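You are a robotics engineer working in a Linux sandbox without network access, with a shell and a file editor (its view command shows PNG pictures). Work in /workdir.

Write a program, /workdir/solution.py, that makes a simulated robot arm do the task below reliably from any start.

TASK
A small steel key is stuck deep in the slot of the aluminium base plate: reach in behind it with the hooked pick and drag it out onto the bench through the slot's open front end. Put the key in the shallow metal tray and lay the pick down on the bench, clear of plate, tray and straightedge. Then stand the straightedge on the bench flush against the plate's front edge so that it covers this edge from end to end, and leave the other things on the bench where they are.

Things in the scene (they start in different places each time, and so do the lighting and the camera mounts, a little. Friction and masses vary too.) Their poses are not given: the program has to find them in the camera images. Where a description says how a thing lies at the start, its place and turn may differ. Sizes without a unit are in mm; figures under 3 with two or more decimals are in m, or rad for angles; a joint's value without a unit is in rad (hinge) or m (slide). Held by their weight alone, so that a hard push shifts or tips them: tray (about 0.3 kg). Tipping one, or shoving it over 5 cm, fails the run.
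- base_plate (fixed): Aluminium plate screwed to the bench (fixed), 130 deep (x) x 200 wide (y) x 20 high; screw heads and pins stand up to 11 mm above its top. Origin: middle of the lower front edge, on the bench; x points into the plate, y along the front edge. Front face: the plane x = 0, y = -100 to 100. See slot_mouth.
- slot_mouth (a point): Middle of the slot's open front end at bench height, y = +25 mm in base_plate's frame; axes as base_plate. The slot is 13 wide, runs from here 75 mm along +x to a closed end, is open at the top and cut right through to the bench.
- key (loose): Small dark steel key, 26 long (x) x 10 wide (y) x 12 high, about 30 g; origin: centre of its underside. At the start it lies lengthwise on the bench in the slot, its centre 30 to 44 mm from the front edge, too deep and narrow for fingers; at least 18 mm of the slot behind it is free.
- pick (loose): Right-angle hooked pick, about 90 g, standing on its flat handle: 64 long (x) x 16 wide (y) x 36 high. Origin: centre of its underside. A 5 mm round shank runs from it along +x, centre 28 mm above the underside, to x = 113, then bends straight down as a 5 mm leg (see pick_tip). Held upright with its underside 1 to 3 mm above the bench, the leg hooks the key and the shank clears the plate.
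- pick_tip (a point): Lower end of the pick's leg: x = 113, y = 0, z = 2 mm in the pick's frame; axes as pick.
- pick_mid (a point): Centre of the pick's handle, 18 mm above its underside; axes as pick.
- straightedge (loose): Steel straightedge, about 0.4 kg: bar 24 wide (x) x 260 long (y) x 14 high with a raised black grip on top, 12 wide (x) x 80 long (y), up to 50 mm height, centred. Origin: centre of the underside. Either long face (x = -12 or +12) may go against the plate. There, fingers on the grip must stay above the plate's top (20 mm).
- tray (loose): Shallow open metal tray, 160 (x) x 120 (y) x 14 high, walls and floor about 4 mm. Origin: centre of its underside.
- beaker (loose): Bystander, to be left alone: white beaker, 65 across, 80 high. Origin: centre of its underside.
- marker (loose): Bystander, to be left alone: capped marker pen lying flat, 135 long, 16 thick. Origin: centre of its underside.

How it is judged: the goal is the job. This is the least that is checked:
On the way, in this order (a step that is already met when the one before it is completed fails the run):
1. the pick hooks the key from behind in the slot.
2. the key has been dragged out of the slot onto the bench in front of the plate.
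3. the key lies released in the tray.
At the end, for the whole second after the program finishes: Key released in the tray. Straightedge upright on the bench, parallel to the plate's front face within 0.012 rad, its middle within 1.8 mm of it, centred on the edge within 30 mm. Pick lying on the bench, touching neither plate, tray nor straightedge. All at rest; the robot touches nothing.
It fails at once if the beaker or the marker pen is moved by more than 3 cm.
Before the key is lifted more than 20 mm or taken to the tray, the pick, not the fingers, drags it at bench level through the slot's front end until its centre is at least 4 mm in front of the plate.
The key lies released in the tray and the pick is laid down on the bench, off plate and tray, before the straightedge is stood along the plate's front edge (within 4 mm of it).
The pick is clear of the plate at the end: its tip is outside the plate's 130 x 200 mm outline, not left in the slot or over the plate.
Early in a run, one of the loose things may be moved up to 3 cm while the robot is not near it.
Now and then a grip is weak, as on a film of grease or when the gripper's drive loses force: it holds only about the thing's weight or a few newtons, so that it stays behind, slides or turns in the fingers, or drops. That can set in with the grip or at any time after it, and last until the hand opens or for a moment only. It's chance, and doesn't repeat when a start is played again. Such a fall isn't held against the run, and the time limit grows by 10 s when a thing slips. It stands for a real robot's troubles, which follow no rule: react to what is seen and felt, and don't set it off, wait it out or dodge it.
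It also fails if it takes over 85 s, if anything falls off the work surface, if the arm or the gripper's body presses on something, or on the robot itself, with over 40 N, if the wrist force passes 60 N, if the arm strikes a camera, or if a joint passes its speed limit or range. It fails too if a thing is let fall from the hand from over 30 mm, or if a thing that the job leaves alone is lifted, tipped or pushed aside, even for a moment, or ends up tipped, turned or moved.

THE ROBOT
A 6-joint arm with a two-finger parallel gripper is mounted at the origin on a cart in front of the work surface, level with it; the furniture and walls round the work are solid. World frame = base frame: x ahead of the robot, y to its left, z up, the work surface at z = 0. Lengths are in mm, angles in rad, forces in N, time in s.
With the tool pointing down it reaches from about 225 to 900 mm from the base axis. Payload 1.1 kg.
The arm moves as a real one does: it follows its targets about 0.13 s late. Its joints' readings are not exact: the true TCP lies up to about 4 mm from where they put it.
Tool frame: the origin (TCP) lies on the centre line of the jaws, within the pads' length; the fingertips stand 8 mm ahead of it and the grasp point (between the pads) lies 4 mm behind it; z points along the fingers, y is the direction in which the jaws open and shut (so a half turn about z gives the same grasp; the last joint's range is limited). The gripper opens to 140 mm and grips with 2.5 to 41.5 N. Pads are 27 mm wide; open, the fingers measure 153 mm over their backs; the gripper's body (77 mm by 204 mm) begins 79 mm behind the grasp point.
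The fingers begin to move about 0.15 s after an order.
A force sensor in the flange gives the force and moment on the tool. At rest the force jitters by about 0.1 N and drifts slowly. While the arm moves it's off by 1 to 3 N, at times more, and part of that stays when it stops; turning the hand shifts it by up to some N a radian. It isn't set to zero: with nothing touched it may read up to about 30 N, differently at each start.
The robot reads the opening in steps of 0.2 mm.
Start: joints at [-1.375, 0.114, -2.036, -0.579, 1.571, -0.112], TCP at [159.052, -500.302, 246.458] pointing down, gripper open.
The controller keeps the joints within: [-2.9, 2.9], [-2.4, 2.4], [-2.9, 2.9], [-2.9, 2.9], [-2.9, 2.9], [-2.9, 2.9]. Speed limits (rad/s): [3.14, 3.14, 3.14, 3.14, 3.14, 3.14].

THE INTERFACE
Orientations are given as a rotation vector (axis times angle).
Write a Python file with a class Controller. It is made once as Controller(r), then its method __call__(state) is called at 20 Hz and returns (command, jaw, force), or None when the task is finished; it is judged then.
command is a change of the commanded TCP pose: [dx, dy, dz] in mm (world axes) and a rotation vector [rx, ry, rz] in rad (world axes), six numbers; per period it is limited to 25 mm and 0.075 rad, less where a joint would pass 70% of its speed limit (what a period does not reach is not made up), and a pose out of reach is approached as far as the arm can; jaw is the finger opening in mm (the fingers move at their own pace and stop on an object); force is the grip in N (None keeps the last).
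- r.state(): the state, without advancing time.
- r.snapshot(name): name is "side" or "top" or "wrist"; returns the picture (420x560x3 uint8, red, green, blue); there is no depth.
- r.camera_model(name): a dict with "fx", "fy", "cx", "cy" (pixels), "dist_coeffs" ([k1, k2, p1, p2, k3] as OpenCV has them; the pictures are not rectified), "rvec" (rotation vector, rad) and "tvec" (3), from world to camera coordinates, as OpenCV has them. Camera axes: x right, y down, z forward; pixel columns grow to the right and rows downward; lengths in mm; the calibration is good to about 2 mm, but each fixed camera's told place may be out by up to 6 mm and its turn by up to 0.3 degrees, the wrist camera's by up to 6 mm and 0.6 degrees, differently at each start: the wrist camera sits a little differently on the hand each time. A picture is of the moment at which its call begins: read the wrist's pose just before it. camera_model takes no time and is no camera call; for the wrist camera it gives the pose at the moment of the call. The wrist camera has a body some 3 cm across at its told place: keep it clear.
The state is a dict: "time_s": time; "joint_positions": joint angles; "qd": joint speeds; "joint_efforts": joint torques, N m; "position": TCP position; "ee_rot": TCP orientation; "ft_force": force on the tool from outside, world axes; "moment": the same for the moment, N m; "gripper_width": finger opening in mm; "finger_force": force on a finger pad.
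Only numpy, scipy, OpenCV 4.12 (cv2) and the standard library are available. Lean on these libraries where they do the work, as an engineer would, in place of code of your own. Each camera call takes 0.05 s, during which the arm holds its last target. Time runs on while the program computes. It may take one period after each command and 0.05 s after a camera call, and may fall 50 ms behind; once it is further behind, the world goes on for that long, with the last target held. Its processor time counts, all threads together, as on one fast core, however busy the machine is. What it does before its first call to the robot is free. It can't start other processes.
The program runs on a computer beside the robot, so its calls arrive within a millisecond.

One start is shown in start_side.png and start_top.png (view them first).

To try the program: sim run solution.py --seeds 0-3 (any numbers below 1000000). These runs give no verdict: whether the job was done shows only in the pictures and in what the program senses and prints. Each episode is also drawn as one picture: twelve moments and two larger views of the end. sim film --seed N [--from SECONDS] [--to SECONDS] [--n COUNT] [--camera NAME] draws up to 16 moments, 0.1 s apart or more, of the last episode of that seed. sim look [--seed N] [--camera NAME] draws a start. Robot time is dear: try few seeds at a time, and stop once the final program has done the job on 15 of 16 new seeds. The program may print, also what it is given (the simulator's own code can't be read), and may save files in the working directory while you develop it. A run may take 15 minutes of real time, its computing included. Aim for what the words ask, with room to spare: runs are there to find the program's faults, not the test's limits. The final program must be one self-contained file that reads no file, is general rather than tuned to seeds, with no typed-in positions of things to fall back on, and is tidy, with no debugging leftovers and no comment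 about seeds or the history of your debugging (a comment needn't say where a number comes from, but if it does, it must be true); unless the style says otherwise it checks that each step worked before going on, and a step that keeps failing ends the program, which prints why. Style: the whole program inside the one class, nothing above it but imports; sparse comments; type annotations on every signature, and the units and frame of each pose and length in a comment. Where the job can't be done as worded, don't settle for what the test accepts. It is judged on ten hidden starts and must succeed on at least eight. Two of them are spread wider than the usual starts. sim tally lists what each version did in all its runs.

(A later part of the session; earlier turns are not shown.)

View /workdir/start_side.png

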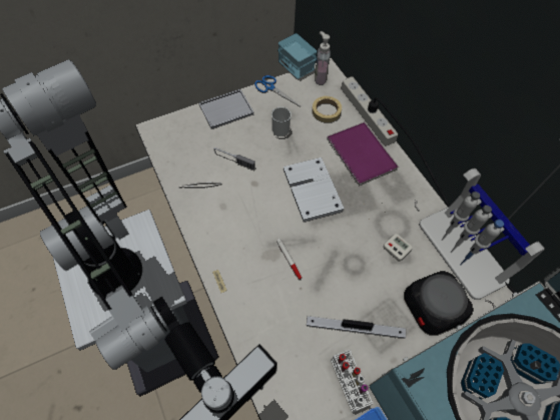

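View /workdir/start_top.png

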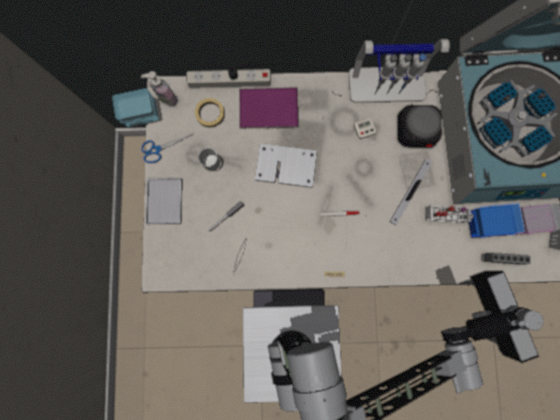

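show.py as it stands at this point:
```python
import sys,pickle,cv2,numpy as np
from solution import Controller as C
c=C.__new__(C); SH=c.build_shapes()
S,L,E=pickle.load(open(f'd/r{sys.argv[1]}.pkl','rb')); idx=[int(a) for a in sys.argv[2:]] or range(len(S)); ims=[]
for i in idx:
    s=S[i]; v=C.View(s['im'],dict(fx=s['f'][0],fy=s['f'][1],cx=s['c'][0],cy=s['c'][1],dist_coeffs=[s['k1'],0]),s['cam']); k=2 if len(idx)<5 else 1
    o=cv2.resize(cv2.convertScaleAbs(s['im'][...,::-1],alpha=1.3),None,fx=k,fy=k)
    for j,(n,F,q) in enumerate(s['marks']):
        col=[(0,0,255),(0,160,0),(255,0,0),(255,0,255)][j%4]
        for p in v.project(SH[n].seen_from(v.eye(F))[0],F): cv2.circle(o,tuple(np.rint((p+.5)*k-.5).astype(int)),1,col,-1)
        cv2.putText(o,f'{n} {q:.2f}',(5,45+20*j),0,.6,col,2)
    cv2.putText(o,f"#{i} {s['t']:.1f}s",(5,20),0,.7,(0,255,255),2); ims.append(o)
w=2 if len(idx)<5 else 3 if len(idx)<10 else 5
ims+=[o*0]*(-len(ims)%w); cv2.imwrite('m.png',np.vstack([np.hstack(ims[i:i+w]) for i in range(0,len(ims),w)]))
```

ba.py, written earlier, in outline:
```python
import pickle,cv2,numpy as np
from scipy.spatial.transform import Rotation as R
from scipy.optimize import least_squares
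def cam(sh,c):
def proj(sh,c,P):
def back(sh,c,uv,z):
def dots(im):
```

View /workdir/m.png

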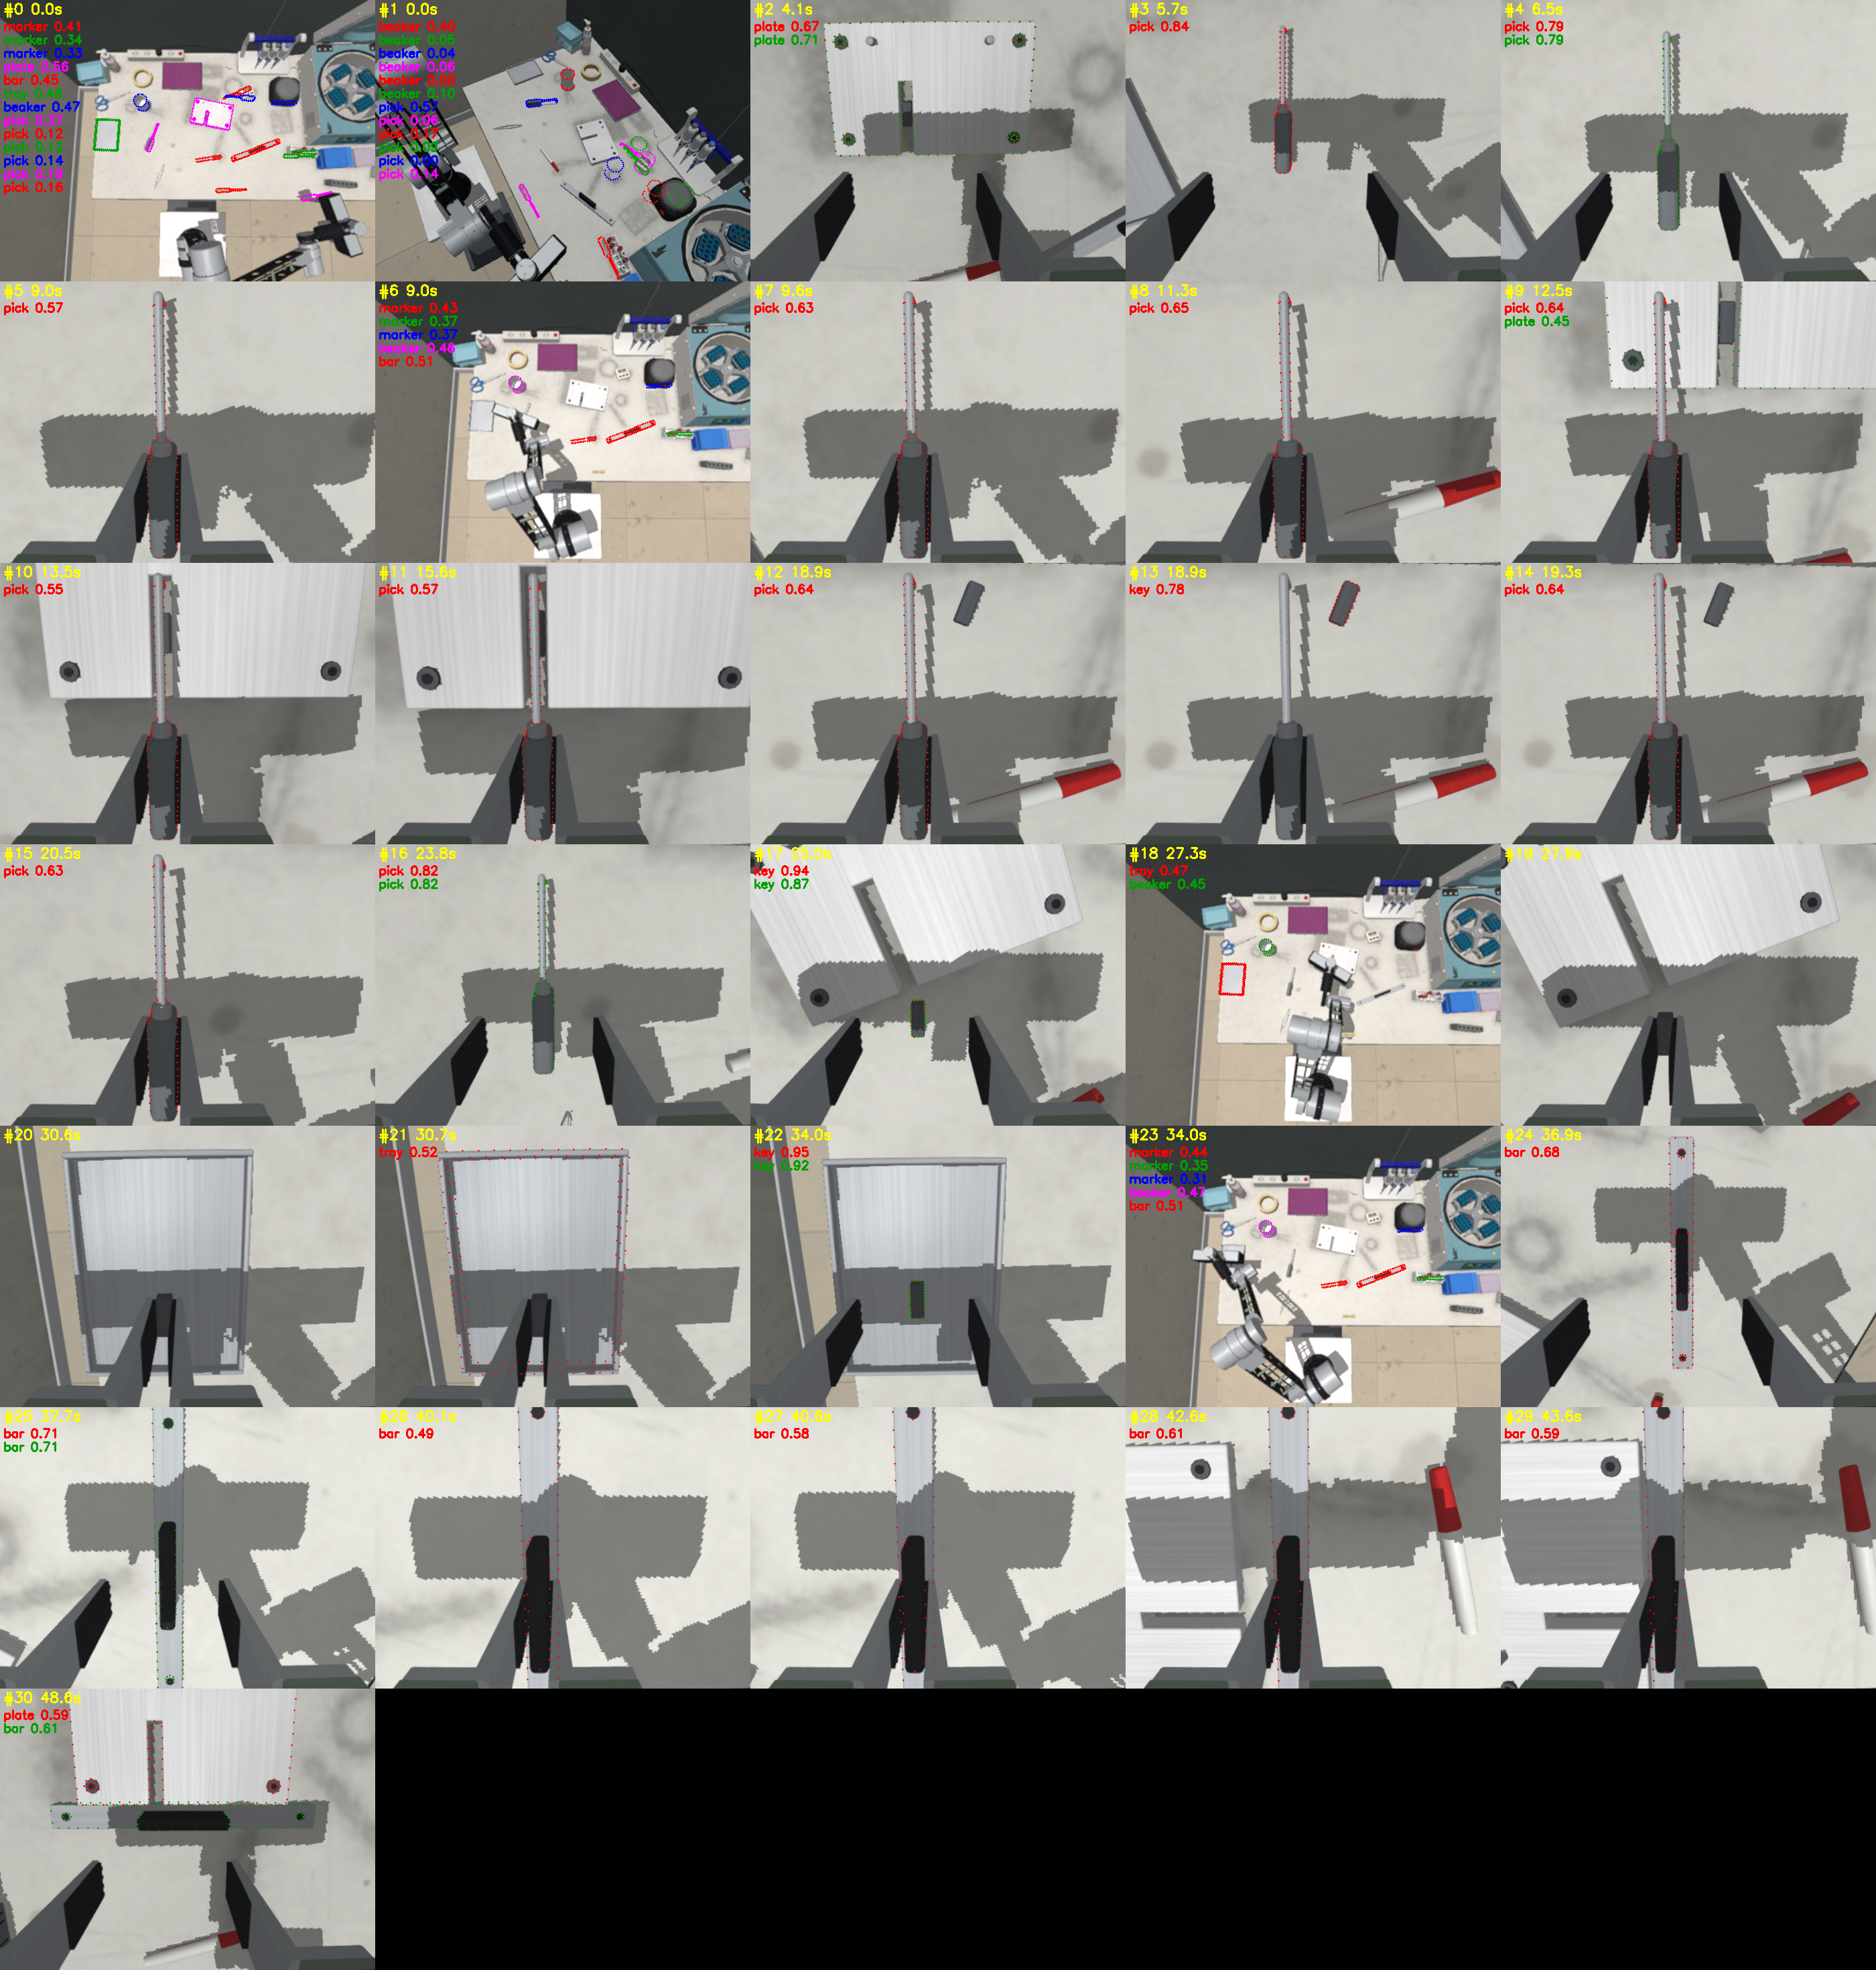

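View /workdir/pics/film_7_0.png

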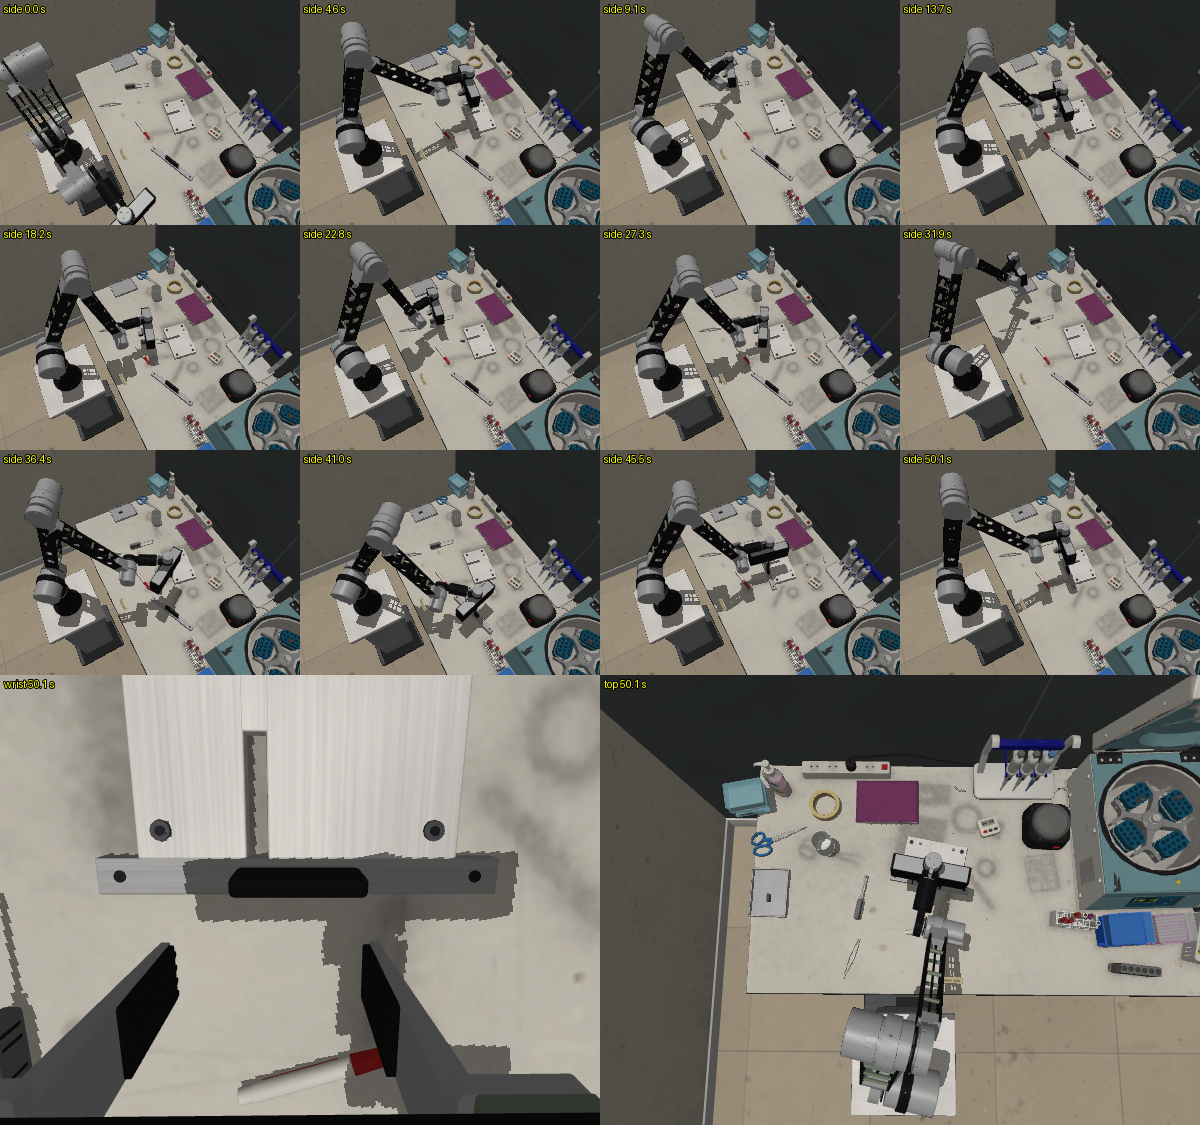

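```bash
cd /workdir; cat > tr.py <<'E'
import sys,pickle,numpy as np
from scipy.spatial.transform import Rotation as R
np.set_printoptions(precision=2,suppress=True,linewidth=200)
S,L,E=pickle.load(open(f'd/r{sys.argv[1]}.pkl','rb')); a,b=map(float,sys.argv[2:4]); k=int(sys.argv[4]) if len(sys.argv)>4 else 1; f0=None
for st,at,h,j in L[::k]:
    if a<=st['time_s']<=b:
        if f0 is None: f0=st['ft_force'];m0=st['moment']
        M=R.from_rotvec(st['ee_rot']).as_matrix()
        print(f"{st['time_s']:.2f}",at[:3],st['position']-at[:3],'dyaw %.4f'%((np.arctan2(M[1,0],M[0,0])-at[3]+3.14159)%6.28318-3.14159),'tilt',M[:2,2]*1000,'F',st['ft_force']-f0,'M',st['moment']-m0,h,j,round(st['gripper_width'],1),round(st['finger_force'],1))
E
python3 tr.py 0 44.4 46.8; python3 tr.py 0 15.3 18 3;  python3 tr.py 0 8.3 9.1; python3 show.py 0 30 26 10 11
python3 - <<'E'
from ba import *
S=pickle.load(open('d/probe.pkl','rb'))[0]; S8=pickle.load(open('d/s8.pkl','rb'))[0]
ims=[]
for z in (60,80,100,120):
    row=[]
    for sh in (S[0],S[1],S8[3]):
        X,Y=np.meshgrid(530-np.arange(300)*.5,-440-np.arange(500)*.5,indexing='ij')
        uv=proj(sh,np.zeros(6),np.c_[X.ravel(),Y.ravel(),np.full(X.size,z)]).reshape(300,500,2).astype(np.float32)
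        o=cv2.remap(sh[3][...,::-1].copy(),uv,None,cv2.INTER_CUBIC); o[::100]=(0,255,0); o[:,::100]=(0,255,0); row.append(o)
    ims.append(np.hstack(row))
cv2.imwrite('m2.png',np.vstack(ims))
E
```

View /workdir/m.png

View /workdir/m2.png

```text
44.43 [561.77 -77.93  33.76] [ 0.7  -0.14  1.42] dyaw -0.0000 tilt [ 0.83 -0.28] F [0. 0. 0.] M [0. 0. 0.] bar 0.0 11.8 40.0
44.48 [561.77 -77.93  33.36] [ 0.59 -0.11  1.35] dyaw -0.0000 tilt [ 0.63 -0.23] F [ 0.24 -0.18 -0.19] M [0. 0. 0.] bar 0.0 11.8 40.0
44.53 [561.77 -77.93  32.96] [ 0.5  -0.09  1.3 ] dyaw -0.0000 tilt [ 0.49 -0.2 ] F [ 0.42 -0.14  0.14] M [-0.   -0.01 -0.  ] bar 0.0 11.8 40.0
44.58 [561.77 -77.93  32.56] [ 0.44 -0.08  1.25] dyaw -0.0000 tilt [ 0.38 -0.16] F [ 0.1  -0.52  0.04] M [-0.01 -0.01  0.  ] bar 0.0 11.8 40.0
44.63 [561.77 -77.93  32.16] [ 0.42 -0.07  1.23] dyaw -0.0000 tilt [ 0.34 -0.16] F [ 0.28 -1.07  0.11] M [-0.01 -0.01 -0.  ] bar 0.0 11.8 40.0
44.68 [561.77 -77.93  31.76] [ 0.38 -0.06  1.2 ] dyaw 0.0000 tilt [ 0.26 -0.16] F [-0.07 -0.54  0.42] M [0.   0.01 0.  ] bar 0.0 11.8 40.0
44.73 [561.77 -77.93  31.36] [ 0.48 -0.12  1.32] dyaw 0.0002 tilt [ 0.68 -0.33] F [-0.99 -1.33  1.82] M [0.04 0.13 0.07] bar 0.0 11.8 40.0
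44.78 [561.77 -77.93  30.96] [ 0.68 -0.14  1.67] dyaw 0.0003 tilt [ 1.55 -0.44] F [-4.97  0.66 10.59] M [0.4  1.   0.07] bar 0.0 11.8 40.0
44.83 [561.77 -77.93  33.43] [ 0.82 -0.14 -0.81] dyaw 0.0004 tilt [ 2.18 -0.55] F [-4.99  0.32 11.02] M [0.44 1.02 0.08] bar 0.0 11.8 40.0
44.88 [561.77 -77.93  33.43] [ 0.8  -0.14 -0.8 ] dyaw 0.0004 tilt [ 2.13 -0.51] F [-2.48  0.11  4.88] M [0.34 0.51 0.08] bar 0.0 11.8 40.0
44.93 [561.77 -77.93  33.43] [ 0.68 -0.1  -0.76] dyaw 0.0003 tilt [ 1.53 -0.32] F [0.42 0.1  1.43] M [ 0.23 -0.07 -0.01] bar 0.0 11.8 40.0
44.98 [561.77 -77.93  33.83] [ 0.55 -0.09 -1.05] dyaw 0.0002 tilt [ 0.9  -0.22] F [ 1.07 -0.28  0.82] M [ 0.14 -0.19 -0.06] bar 0.0 11.8 40.0
45.03 [562.16 -78.    33.83] [-0.07  0.02 -0.97] dyaw 0.0003 tilt [ 0.02 -0.08] F [ 0.53 -0.46  1.22] M [ 0.05 -0.11 -0.04] bar 0.0 11.8 40.0
45.08 [562.55 -78.08  33.83] [-0.68  0.15 -0.89] dyaw 0.0003 tilt [-0.89  0.1 ] F [ 0.21 -0.77  0.38] M [ 0.01 -0.06 -0.02] bar 0.0 11.8 40.0
45.13 [562.95 -78.15  33.83] [-1.24  0.26 -0.9 ] dyaw 0.0003 tilt [-1.6   0.29] F [ 0.23 -1.01  0.49] M [ 0.01 -0.06 -0.03] bar 0.0 11.8 40.0
45.18 [563.34 -78.23  33.83] [-1.65  0.34 -0.93] dyaw 0.0003 tilt [-2.08  0.4 ] F [ 0.32 -0.81  0.37] M [ 0.03 -0.05 -0.01] bar 0.0 11.8 40.0
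45.23 [563.73 -78.3   33.83] [-1.83  0.35 -0.86] dyaw 0.0003 tilt [-2.4   0.45] F [-0.38 -0.91 -0.14] M [0.02 0.01 0.01] bar 0.0 11.8 40.0
45.28 [564.13 -78.38  33.83] [-1.74  0.32 -0.6 ] dyaw 0.0002 tilt [-2.06  0.36] F [-0.04 -0.22 -0.17] M [-0.    0.02 -0.  ] bar 0.0 11.8 40.0
45.33 [564.52 -78.45  33.83] [-1.44  0.21 -0.22] dyaw 0.0001 tilt [-1.17  0.15] F [ 0.27 -0.28 -0.41] M [-0. -0.  0.] bar 0.0 11.8 40.0
45.38 [564.91 -78.53  33.83] [-1.12  0.12  0.16] dyaw -0.0000 tilt [-0.31 -0.07] F [ 0.16 -0.73 -0.08] M [-0.01  0.   -0.01] bar 0.0 11.8 40.0
45.43 [565.31 -78.6   33.83] [-0.87  0.04  0.5 ] dyaw -0.0001 tilt [ 0.39 -0.24] F [-0.26 -1.09 -0.3 ] M [-0.02 -0.02  0.  ] bar 0.0 11.8 40.0
45.48 [565.7  -78.68  33.83] [-0.7  -0.03  0.66] dyaw -0.0001 tilt [ 0.8  -0.34] F [-0.37 -0.88  0.04] M [-0.01 -0.   -0.  ] bar 0.0 11.8 40.0
45.53 [566.09 -78.75  33.83] [-0.65 -0.02  0.64] dyaw -0.0001 tilt [ 0.78 -0.33] F [-0.05 -0.71 -0.1 ] M [-0. -0. -0.] bar 0.0 11.8 40.0
45.58 [566.48 -78.83  33.83] [-0.69  0.03  0.54] dyaw 0.0001 tilt [ 0.52 -0.32] F [-0.81 -0.9   0.48] M [0.   0.19 0.09] bar 0.0 11.8 40.0
45.63 [566.88 -78.9   33.83] [-1.04  0.17  0.24] dyaw 0.0002 tilt [-0.53 -0.07] F [-1.36 -0.1   0.86] M [0.06 0.34 0.08] bar 0.0 11.8 40.0
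45.68 [567.27 -78.98  33.83] [-1.4   0.28 -0.05] dyaw 0.0002 tilt [-1.48  0.14] F [-3.38 -0.18  1.42] M [0.09 0.63 0.07] bar 0.0 11.8 40.0
45.73 [567.66 -79.05  33.83] [-1.76  0.37 -0.31] dyaw 0.0003 tilt [-2.39  0.26] F [-4.39  0.42  2.74] M [0.15 0.93 0.06] bar 0.0 11.8 40.0
45.78 [568.06 -79.12  33.83] [-2.12  0.47 -0.54] dyaw 0.0003 tilt [-3.27  0.41] F [-6.11  0.5   3.5 ] M [0.21 1.27 0.06] bar 0.0 11.8 40.0
45.83 [568.45 -79.2   33.83] [-2.48  0.55 -0.76] dyaw 0.0003 tilt [-4.17  0.55] F [-6.75  0.5   3.96] M [0.25 1.52 0.06] bar 0.0 11.8 40.0
45.88 [568.84 -79.27  33.83] [-2.85  0.59 -0.93] dyaw 0.0003 tilt [-4.99  0.62] F [-9.41  0.56  6.44] M [0.35 1.97 0.06] bar 0.0 11.8 40.0
45.93 [565.44 -78.63  33.83] [ 0.57 -0.08 -1.01] dyaw 0.0002 tilt [-5.58  0.71] F [-10.3    1.12   7.86] M [0.41 2.18 0.06] bar 0.0 11.8 40.0
45.98 [565.44 -78.63  33.83] [ 0.53 -0.06 -1.02] dyaw 0.0003 tilt [-5.46  0.7 ] F [-6.22 -0.24  4.95] M [0.21 1.32 0.07] bar 0.0 11.8 40.0
46.03 [565.44 -78.63  33.83] [ 0.49 -0.05 -0.97] dyaw 0.0002 tilt [-4.35  0.49] F [-2.62 -0.93  0.24] M [0.07 0.54 0.08] bar 0.0 11.8 40.0
46.08 [565.44 -78.63  33.83] [ 0.48 -0.01 -0.88] dyaw 0.0003 tilt [-3.22  0.28] F [-1.86 -0.45 -0.07] M [0.11 0.39 0.08] None 24.773 11.8 40.0
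46.13 [565.44 -78.63  33.83] [ 0.46  0.01 -0.77] dyaw 0.0003 tilt [-2.47  0.1 ] F [-1.34  0.16 -0.25] M [0.1  0.29 0.07] None 24.773 11.8 40.0
46.18 [565.44 -78.63  33.83] [ 0.44  0.   -0.64] dyaw 0.0003 tilt [-1.94 -0.06] F [-1.18 -0.16 -0.66] M [0.04 0.28 0.07] None 24.773 11.8 40.0
46.23 [565.44 -78.63  33.83] [ 1.46 -0.24  0.4 ] dyaw 0.0002 tilt [ 2.15 -0.96] F [-0.04 -0.47  4.82] M [-0.   -0.    0.01] None 24.773 16.6 0.0
46.28 [565.44 -78.63  33.83] [ 1.91 -0.33  1.15] dyaw 0.0002 tilt [ 4.17 -1.38] F [ 0.39 -0.52  4.47] M [-0.    0.    0.01] None 24.773 21.8 0.0
46.33 [565.44 -78.63  33.83] [ 2.05 -0.35  1.49] dyaw 0.0002 tilt [ 4.78 -1.49] F [-0.19 -0.43  4.54] M [-0. -0. -0.] None 24.773 23.7 0.0
46.38 [565.44 -78.63  33.83] [ 2.09 -0.35  1.6 ] dyaw 0.0002 tilt [ 4.98 -1.49] F [ 0.01 -0.56  4.48] M [-0.    0.   -0.01] None 24.773 24.5 0.0
46.43 [565.44 -78.63  35.45] [ 2.09 -0.34  0.02] dyaw 0.0002 tilt [ 5.03 -1.46] F [ 0.19 -0.2   4.18] M [-0.01  0.01  0.01] None 24.773 24.7 0.0
46.48 [565.44 -78.63  38.69] [ 1.97 -0.3  -2.99] dyaw 0.0002 tilt [ 4.52 -1.32] F [ 0.29 -0.02  3.84] M [-0.01 -0.    0.  ] None 24.773 24.7 0.0
46.53 [565.44 -78.63  43.54] [ 1.53 -0.2  -6.97] dyaw 0.0002 tilt [ 2.8  -0.87] F [ 0.17 -0.67  3.78] M [-0.01 -0.01 -0.01] None 24.773 24.7 0.0
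46.58 [565.44 -78.63  50.01] [  1.06  -0.08 -11.21] dyaw 0.0002 tilt [ 1.18 -0.44] F [ 0.96 -1.26  4.32] M [-0.   -0.02  0.01] None 24.773 24.7 0.0
46.63 [565.44 -78.63  58.1 ] [  0.57   0.05 -15.46] dyaw 0.0002 tilt [-0.18 -0.11] F [ 0.98 -0.47  3.75] M [-0.01 -0.01  0.01] None 24.773 24.7 0.0
46.68 [565.44 -78.63  64.57] [ -0.04   0.21 -16.46] dyaw 0.0002 tilt [-1.4   0.21] F [-0.35 -0.13  3.17] M [-0.01 -0.01 -0.  ] None 24.773 24.7 0.0
46.73 [565.44 -78.63  69.42] [ -0.31   0.27 -14.6 ] dyaw 0.0002 tilt [-1.23  0.17] F [-1.65  0.31  4.81] M [ 0.    0.01 -0.  ] None 24.773 24.7 0.0
46.78 [565.44 -78.63  72.65] [  0.05   0.19 -10.88] dyaw 0.0002 tilt [ 0.67 -0.3 ] F [-0.25  0.4   4.39] M [-0.01 -0.01  0.  ] None 24.773 24.7 0.0
15.32 [548.32 -50.03  10.65] [0.08 0.12 1.03] dyaw 0.0009 tilt [0.09 0.08] F [0. 0. 0.] M [0. 0. 0.] pick 0.0 15.8 40.0
15.47 [548.32 -50.03  11.7 ] [ 0.19  0.11 -0.6 ] dyaw 0.0009 tilt [ 1.18 -0.14] F [-5.72  1.1   9.92] M [0.25 1.31 0.01] pick 0.0 15.8 40.0
15.67 [548.32 -50.03  12.7 ] [ 0.11  0.13 -1.54] dyaw 0.0009 tilt [0.67 0.03] F [0.81 0.03 0.42] M [-0.01 -0.08 -0.  ] pick 0.0 15.8 40.0
15.82 [547.16 -49.57  13.7 ] [ 0.98 -0.27 -1.19] dyaw 0.0028 tilt [-0.67  0.29] F [ 0.02  0.31 -0.19] M [ 0.01 -0.    0.01] pick 0.0 15.8 40.0
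15.97 [542.51 -47.74  13.7 ] [ 3.75 -1.37 -0.22] dyaw 0.0077 tilt [-0.99  0.35] F [ 0.41  0.77 -0.67] M [ 0.01 -0.01 -0.  ] pick 0.0 15.8 40.0
16.12 [535.55 -44.99  13.7 ] [ 5.31 -1.98 -0.19] dyaw 0.0113 tilt [-0.76  0.3 ] F [ 0.72  0.39 -0.04] M [ 0.01 -0.01  0.  ] pick 0.0 15.8 40.0
16.27 [528.59 -42.24  13.7 ] [ 5.49 -2.   -0.05] dyaw 0.0120 tilt [-0.4   0.24] F [ 0.69 -0.23 -0.21] M [ 0.02 -0.03 -0.  ] pick 0.0 15.8 40.0
16.42 [521.63 -39.48  13.7 ] [ 5.57 -2.02  0.02] dyaw 0.0120 tilt [-0.14  0.19] F [ 0.15 -0.38 -0.27] M [ 0.02 -0.02 -0.  ] pick 0.0 15.8 40.0
16.57 [514.67 -36.73  13.7 ] [ 5.64 -2.04  0.05] dyaw 0.0120 tilt [0.05 0.15] F [ 0.62  0.9  -0.29] M [ 0.01 -0.03  0.01] pick 0.0 15.8 40.0
16.72 [507.72 -33.97  13.7 ] [ 5.66 -2.06  0.06] dyaw 0.0121 tilt [0.11 0.14] F [ 0.51  1.65 -0.53] M [ 0.02 -0.02  0.  ] pick 0.0 15.8 40.0
16.87 [500.76 -31.21  13.7 ] [ 5.67 -2.07  0.06] dyaw 0.0120 tilt [0.14 0.12] F [ 1.35  0.53 -0.17] M [ 0.02 -0.05 -0.01] pick 0.0 15.8 40.0
17.02 [493.8  -28.44  13.7 ] [ 5.67 -2.07  0.06] dyaw 0.0121 tilt [0.17 0.12] F [0.81 0.81 0.07] M [ 0.03 -0.03 -0.  ] pick 0.0 15.8 40.0
17.17 [486.85 -25.68  13.7 ] [ 5.67 -2.07  0.06] dyaw 0.0121 tilt [0.17 0.13] F [0.86 1.05 0.13] M [ 0.02 -0.03 -0.  ] pick 0.0 15.8 40.0
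17.32 [479.89 -22.91  13.7 ] [ 5.68 -2.07  0.07] dyaw 0.0121 tilt [0.19 0.12] F [ 0.83  0.91 -0.43] M [ 0.03 -0.02  0.  ] pick 0.0 15.8 40.0
17.47 [475.26 -21.07  13.7 ] [ 3.74 -1.31  0.06] dyaw 0.0086 tilt [0.05 0.14] F [ 1.17  0.51 -0.71] M [ 0.01 -0.03 -0.01] pick 0.0 15.8 40.0
17.62 [474.1  -20.61  13.7 ] [ 1.03 -0.23  0.05] dyaw 0.0032 tilt [-0.03  0.16] F [ 0.99  1.46 -0.9 ] M [ 0.03 -0.02 -0.01] pick 0.0 15.8 40.0
17.77 [475.08 -20.79  13.7 ] [-0.68  0.26  0.05] dyaw 0.0011 tilt [0.1  0.14] F [ 0.67  1.18 -0.61] M [ 0.04 -0.02  0.  ] pick 0.0 15.8 40.0
17.92 [477.05 -21.17  13.7 ] [-1.6   0.46  0.39] dyaw 0.0009 tilt [ 1.13 -0.03] F [ 0.97  1.67 -0.48] M [ 0.05 -0.01  0.01] pick 0.0 15.8 40.0
8.30 [501.   239.69  12.27] [-1.4  -0.43 -0.19] dyaw 0.0009 tilt [-2.41 -0.93] F [0. 0. 0.] M [0. 0. 0.] None 29 28.9 0.0
8.35 [501.   239.69  12.27] [-1.45 -0.45 -0.64] dyaw 0.0009 tilt [-2.61 -1.01] F [-0.64 -0.39  0.61] M [-0.01  0.   -0.  ] None 29 28.9 0.0
8.40 [501.   239.69  12.27] [-1.51 -0.47 -0.97] dyaw 0.0009 tilt [-2.83 -1.08] F [-0.42 -0.2   0.18] M [-0.    0.01 -0.  ] None 29 28.9 0.0
8.45 [501.   239.69  12.27] [-1.53 -0.48 -1.13] dyaw 0.0009 tilt [-2.92 -1.14] F [-0.38  0.21  0.41] M [-0.   -0.    0.01] None 29 28.9 0.0
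8.50 [501.   239.69  12.27] [-1.52 -0.48 -1.17] dyaw 0.0009 tilt [-2.89 -1.1 ] F [-0.09  0.19  0.1 ] M [-0.01 -0.    0.  ] None 0.0 28.9 0.0
8.55 [501.   239.69  12.27] [-1.5  -0.46 -1.16] dyaw 0.0009 tilt [-2.8  -1.08] F [-0.51  0.08  0.02] M [-0.01 -0.    0.  ] None 0.0 28.9 0.0
8.60 [501.   239.69  12.27] [-1.5  -0.46 -1.15] dyaw 0.0009 tilt [-2.78 -1.06] F [-0.34  0.05  0.28] M [ 0. -0.  0.] None 0.0 28.9 0.0
8.65 [501.   239.69  12.27] [-1.5  -0.47 -1.16] dyaw 0.0009 tilt [-2.78 -1.07] F [-0.23 -0.13  0.02] M [-0. -0.  0.] None 0.0 24.3 0.0
8.70 [501.   239.69  12.27] [-1.49 -0.45 -1.15] dyaw 0.0010 tilt [-2.74 -1.14] F [-0.92 -0.02  0.97] M [-0.1   0.17  0.02] None 0.0 16.0 12.0
8.75 [501.   239.69  12.27] [-1.48 -0.46 -1.13] dyaw 0.0009 tilt [-2.72 -1.02] F [-1.01  0.07  0.93] M [0.02 0.13 0.  ] None 0.0 16.0 15.0
8.80 [501.   239.69  12.27] [-1.49 -0.45 -1.14] dyaw 0.0010 tilt [-2.72 -1.05] F [-0.75  0.01  0.92] M [0.  0.1 0. ] None 0.0 16.0 15.0
8.85 [501.   239.69  12.27] [-1.49 -0.47 -1.14] dyaw 0.0010 tilt [-2.73 -1.07] F [-0.89 -0.06  0.93] M [-0.03  0.13  0.01] None 0.0 15.8 40.0
8.90 [501.   239.69  12.27] [-1.49 -0.46 -1.14] dyaw 0.0010 tilt [-2.72 -1.09] F [-1.15 -0.06  0.87] M [-0.03  0.12  0.  ] None 0.0 15.8 40.0
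8.95 [501.   239.69  12.27] [-1.5  -0.46 -1.15] dyaw 0.0010 tilt [-2.74 -1.07] F [-1.17  0.08  1.09] M [-0.03  0.12  0.  ] None 0.0 15.8 40.0
9.00 [501.   239.69  12.27] [-1.5  -0.46 -1.14] dyaw 0.0010 tilt [-2.73 -1.07] F [-1.   -0.05  0.91] M [-0.03  0.13  0.  ] None 0.0 15.8 40.0
```

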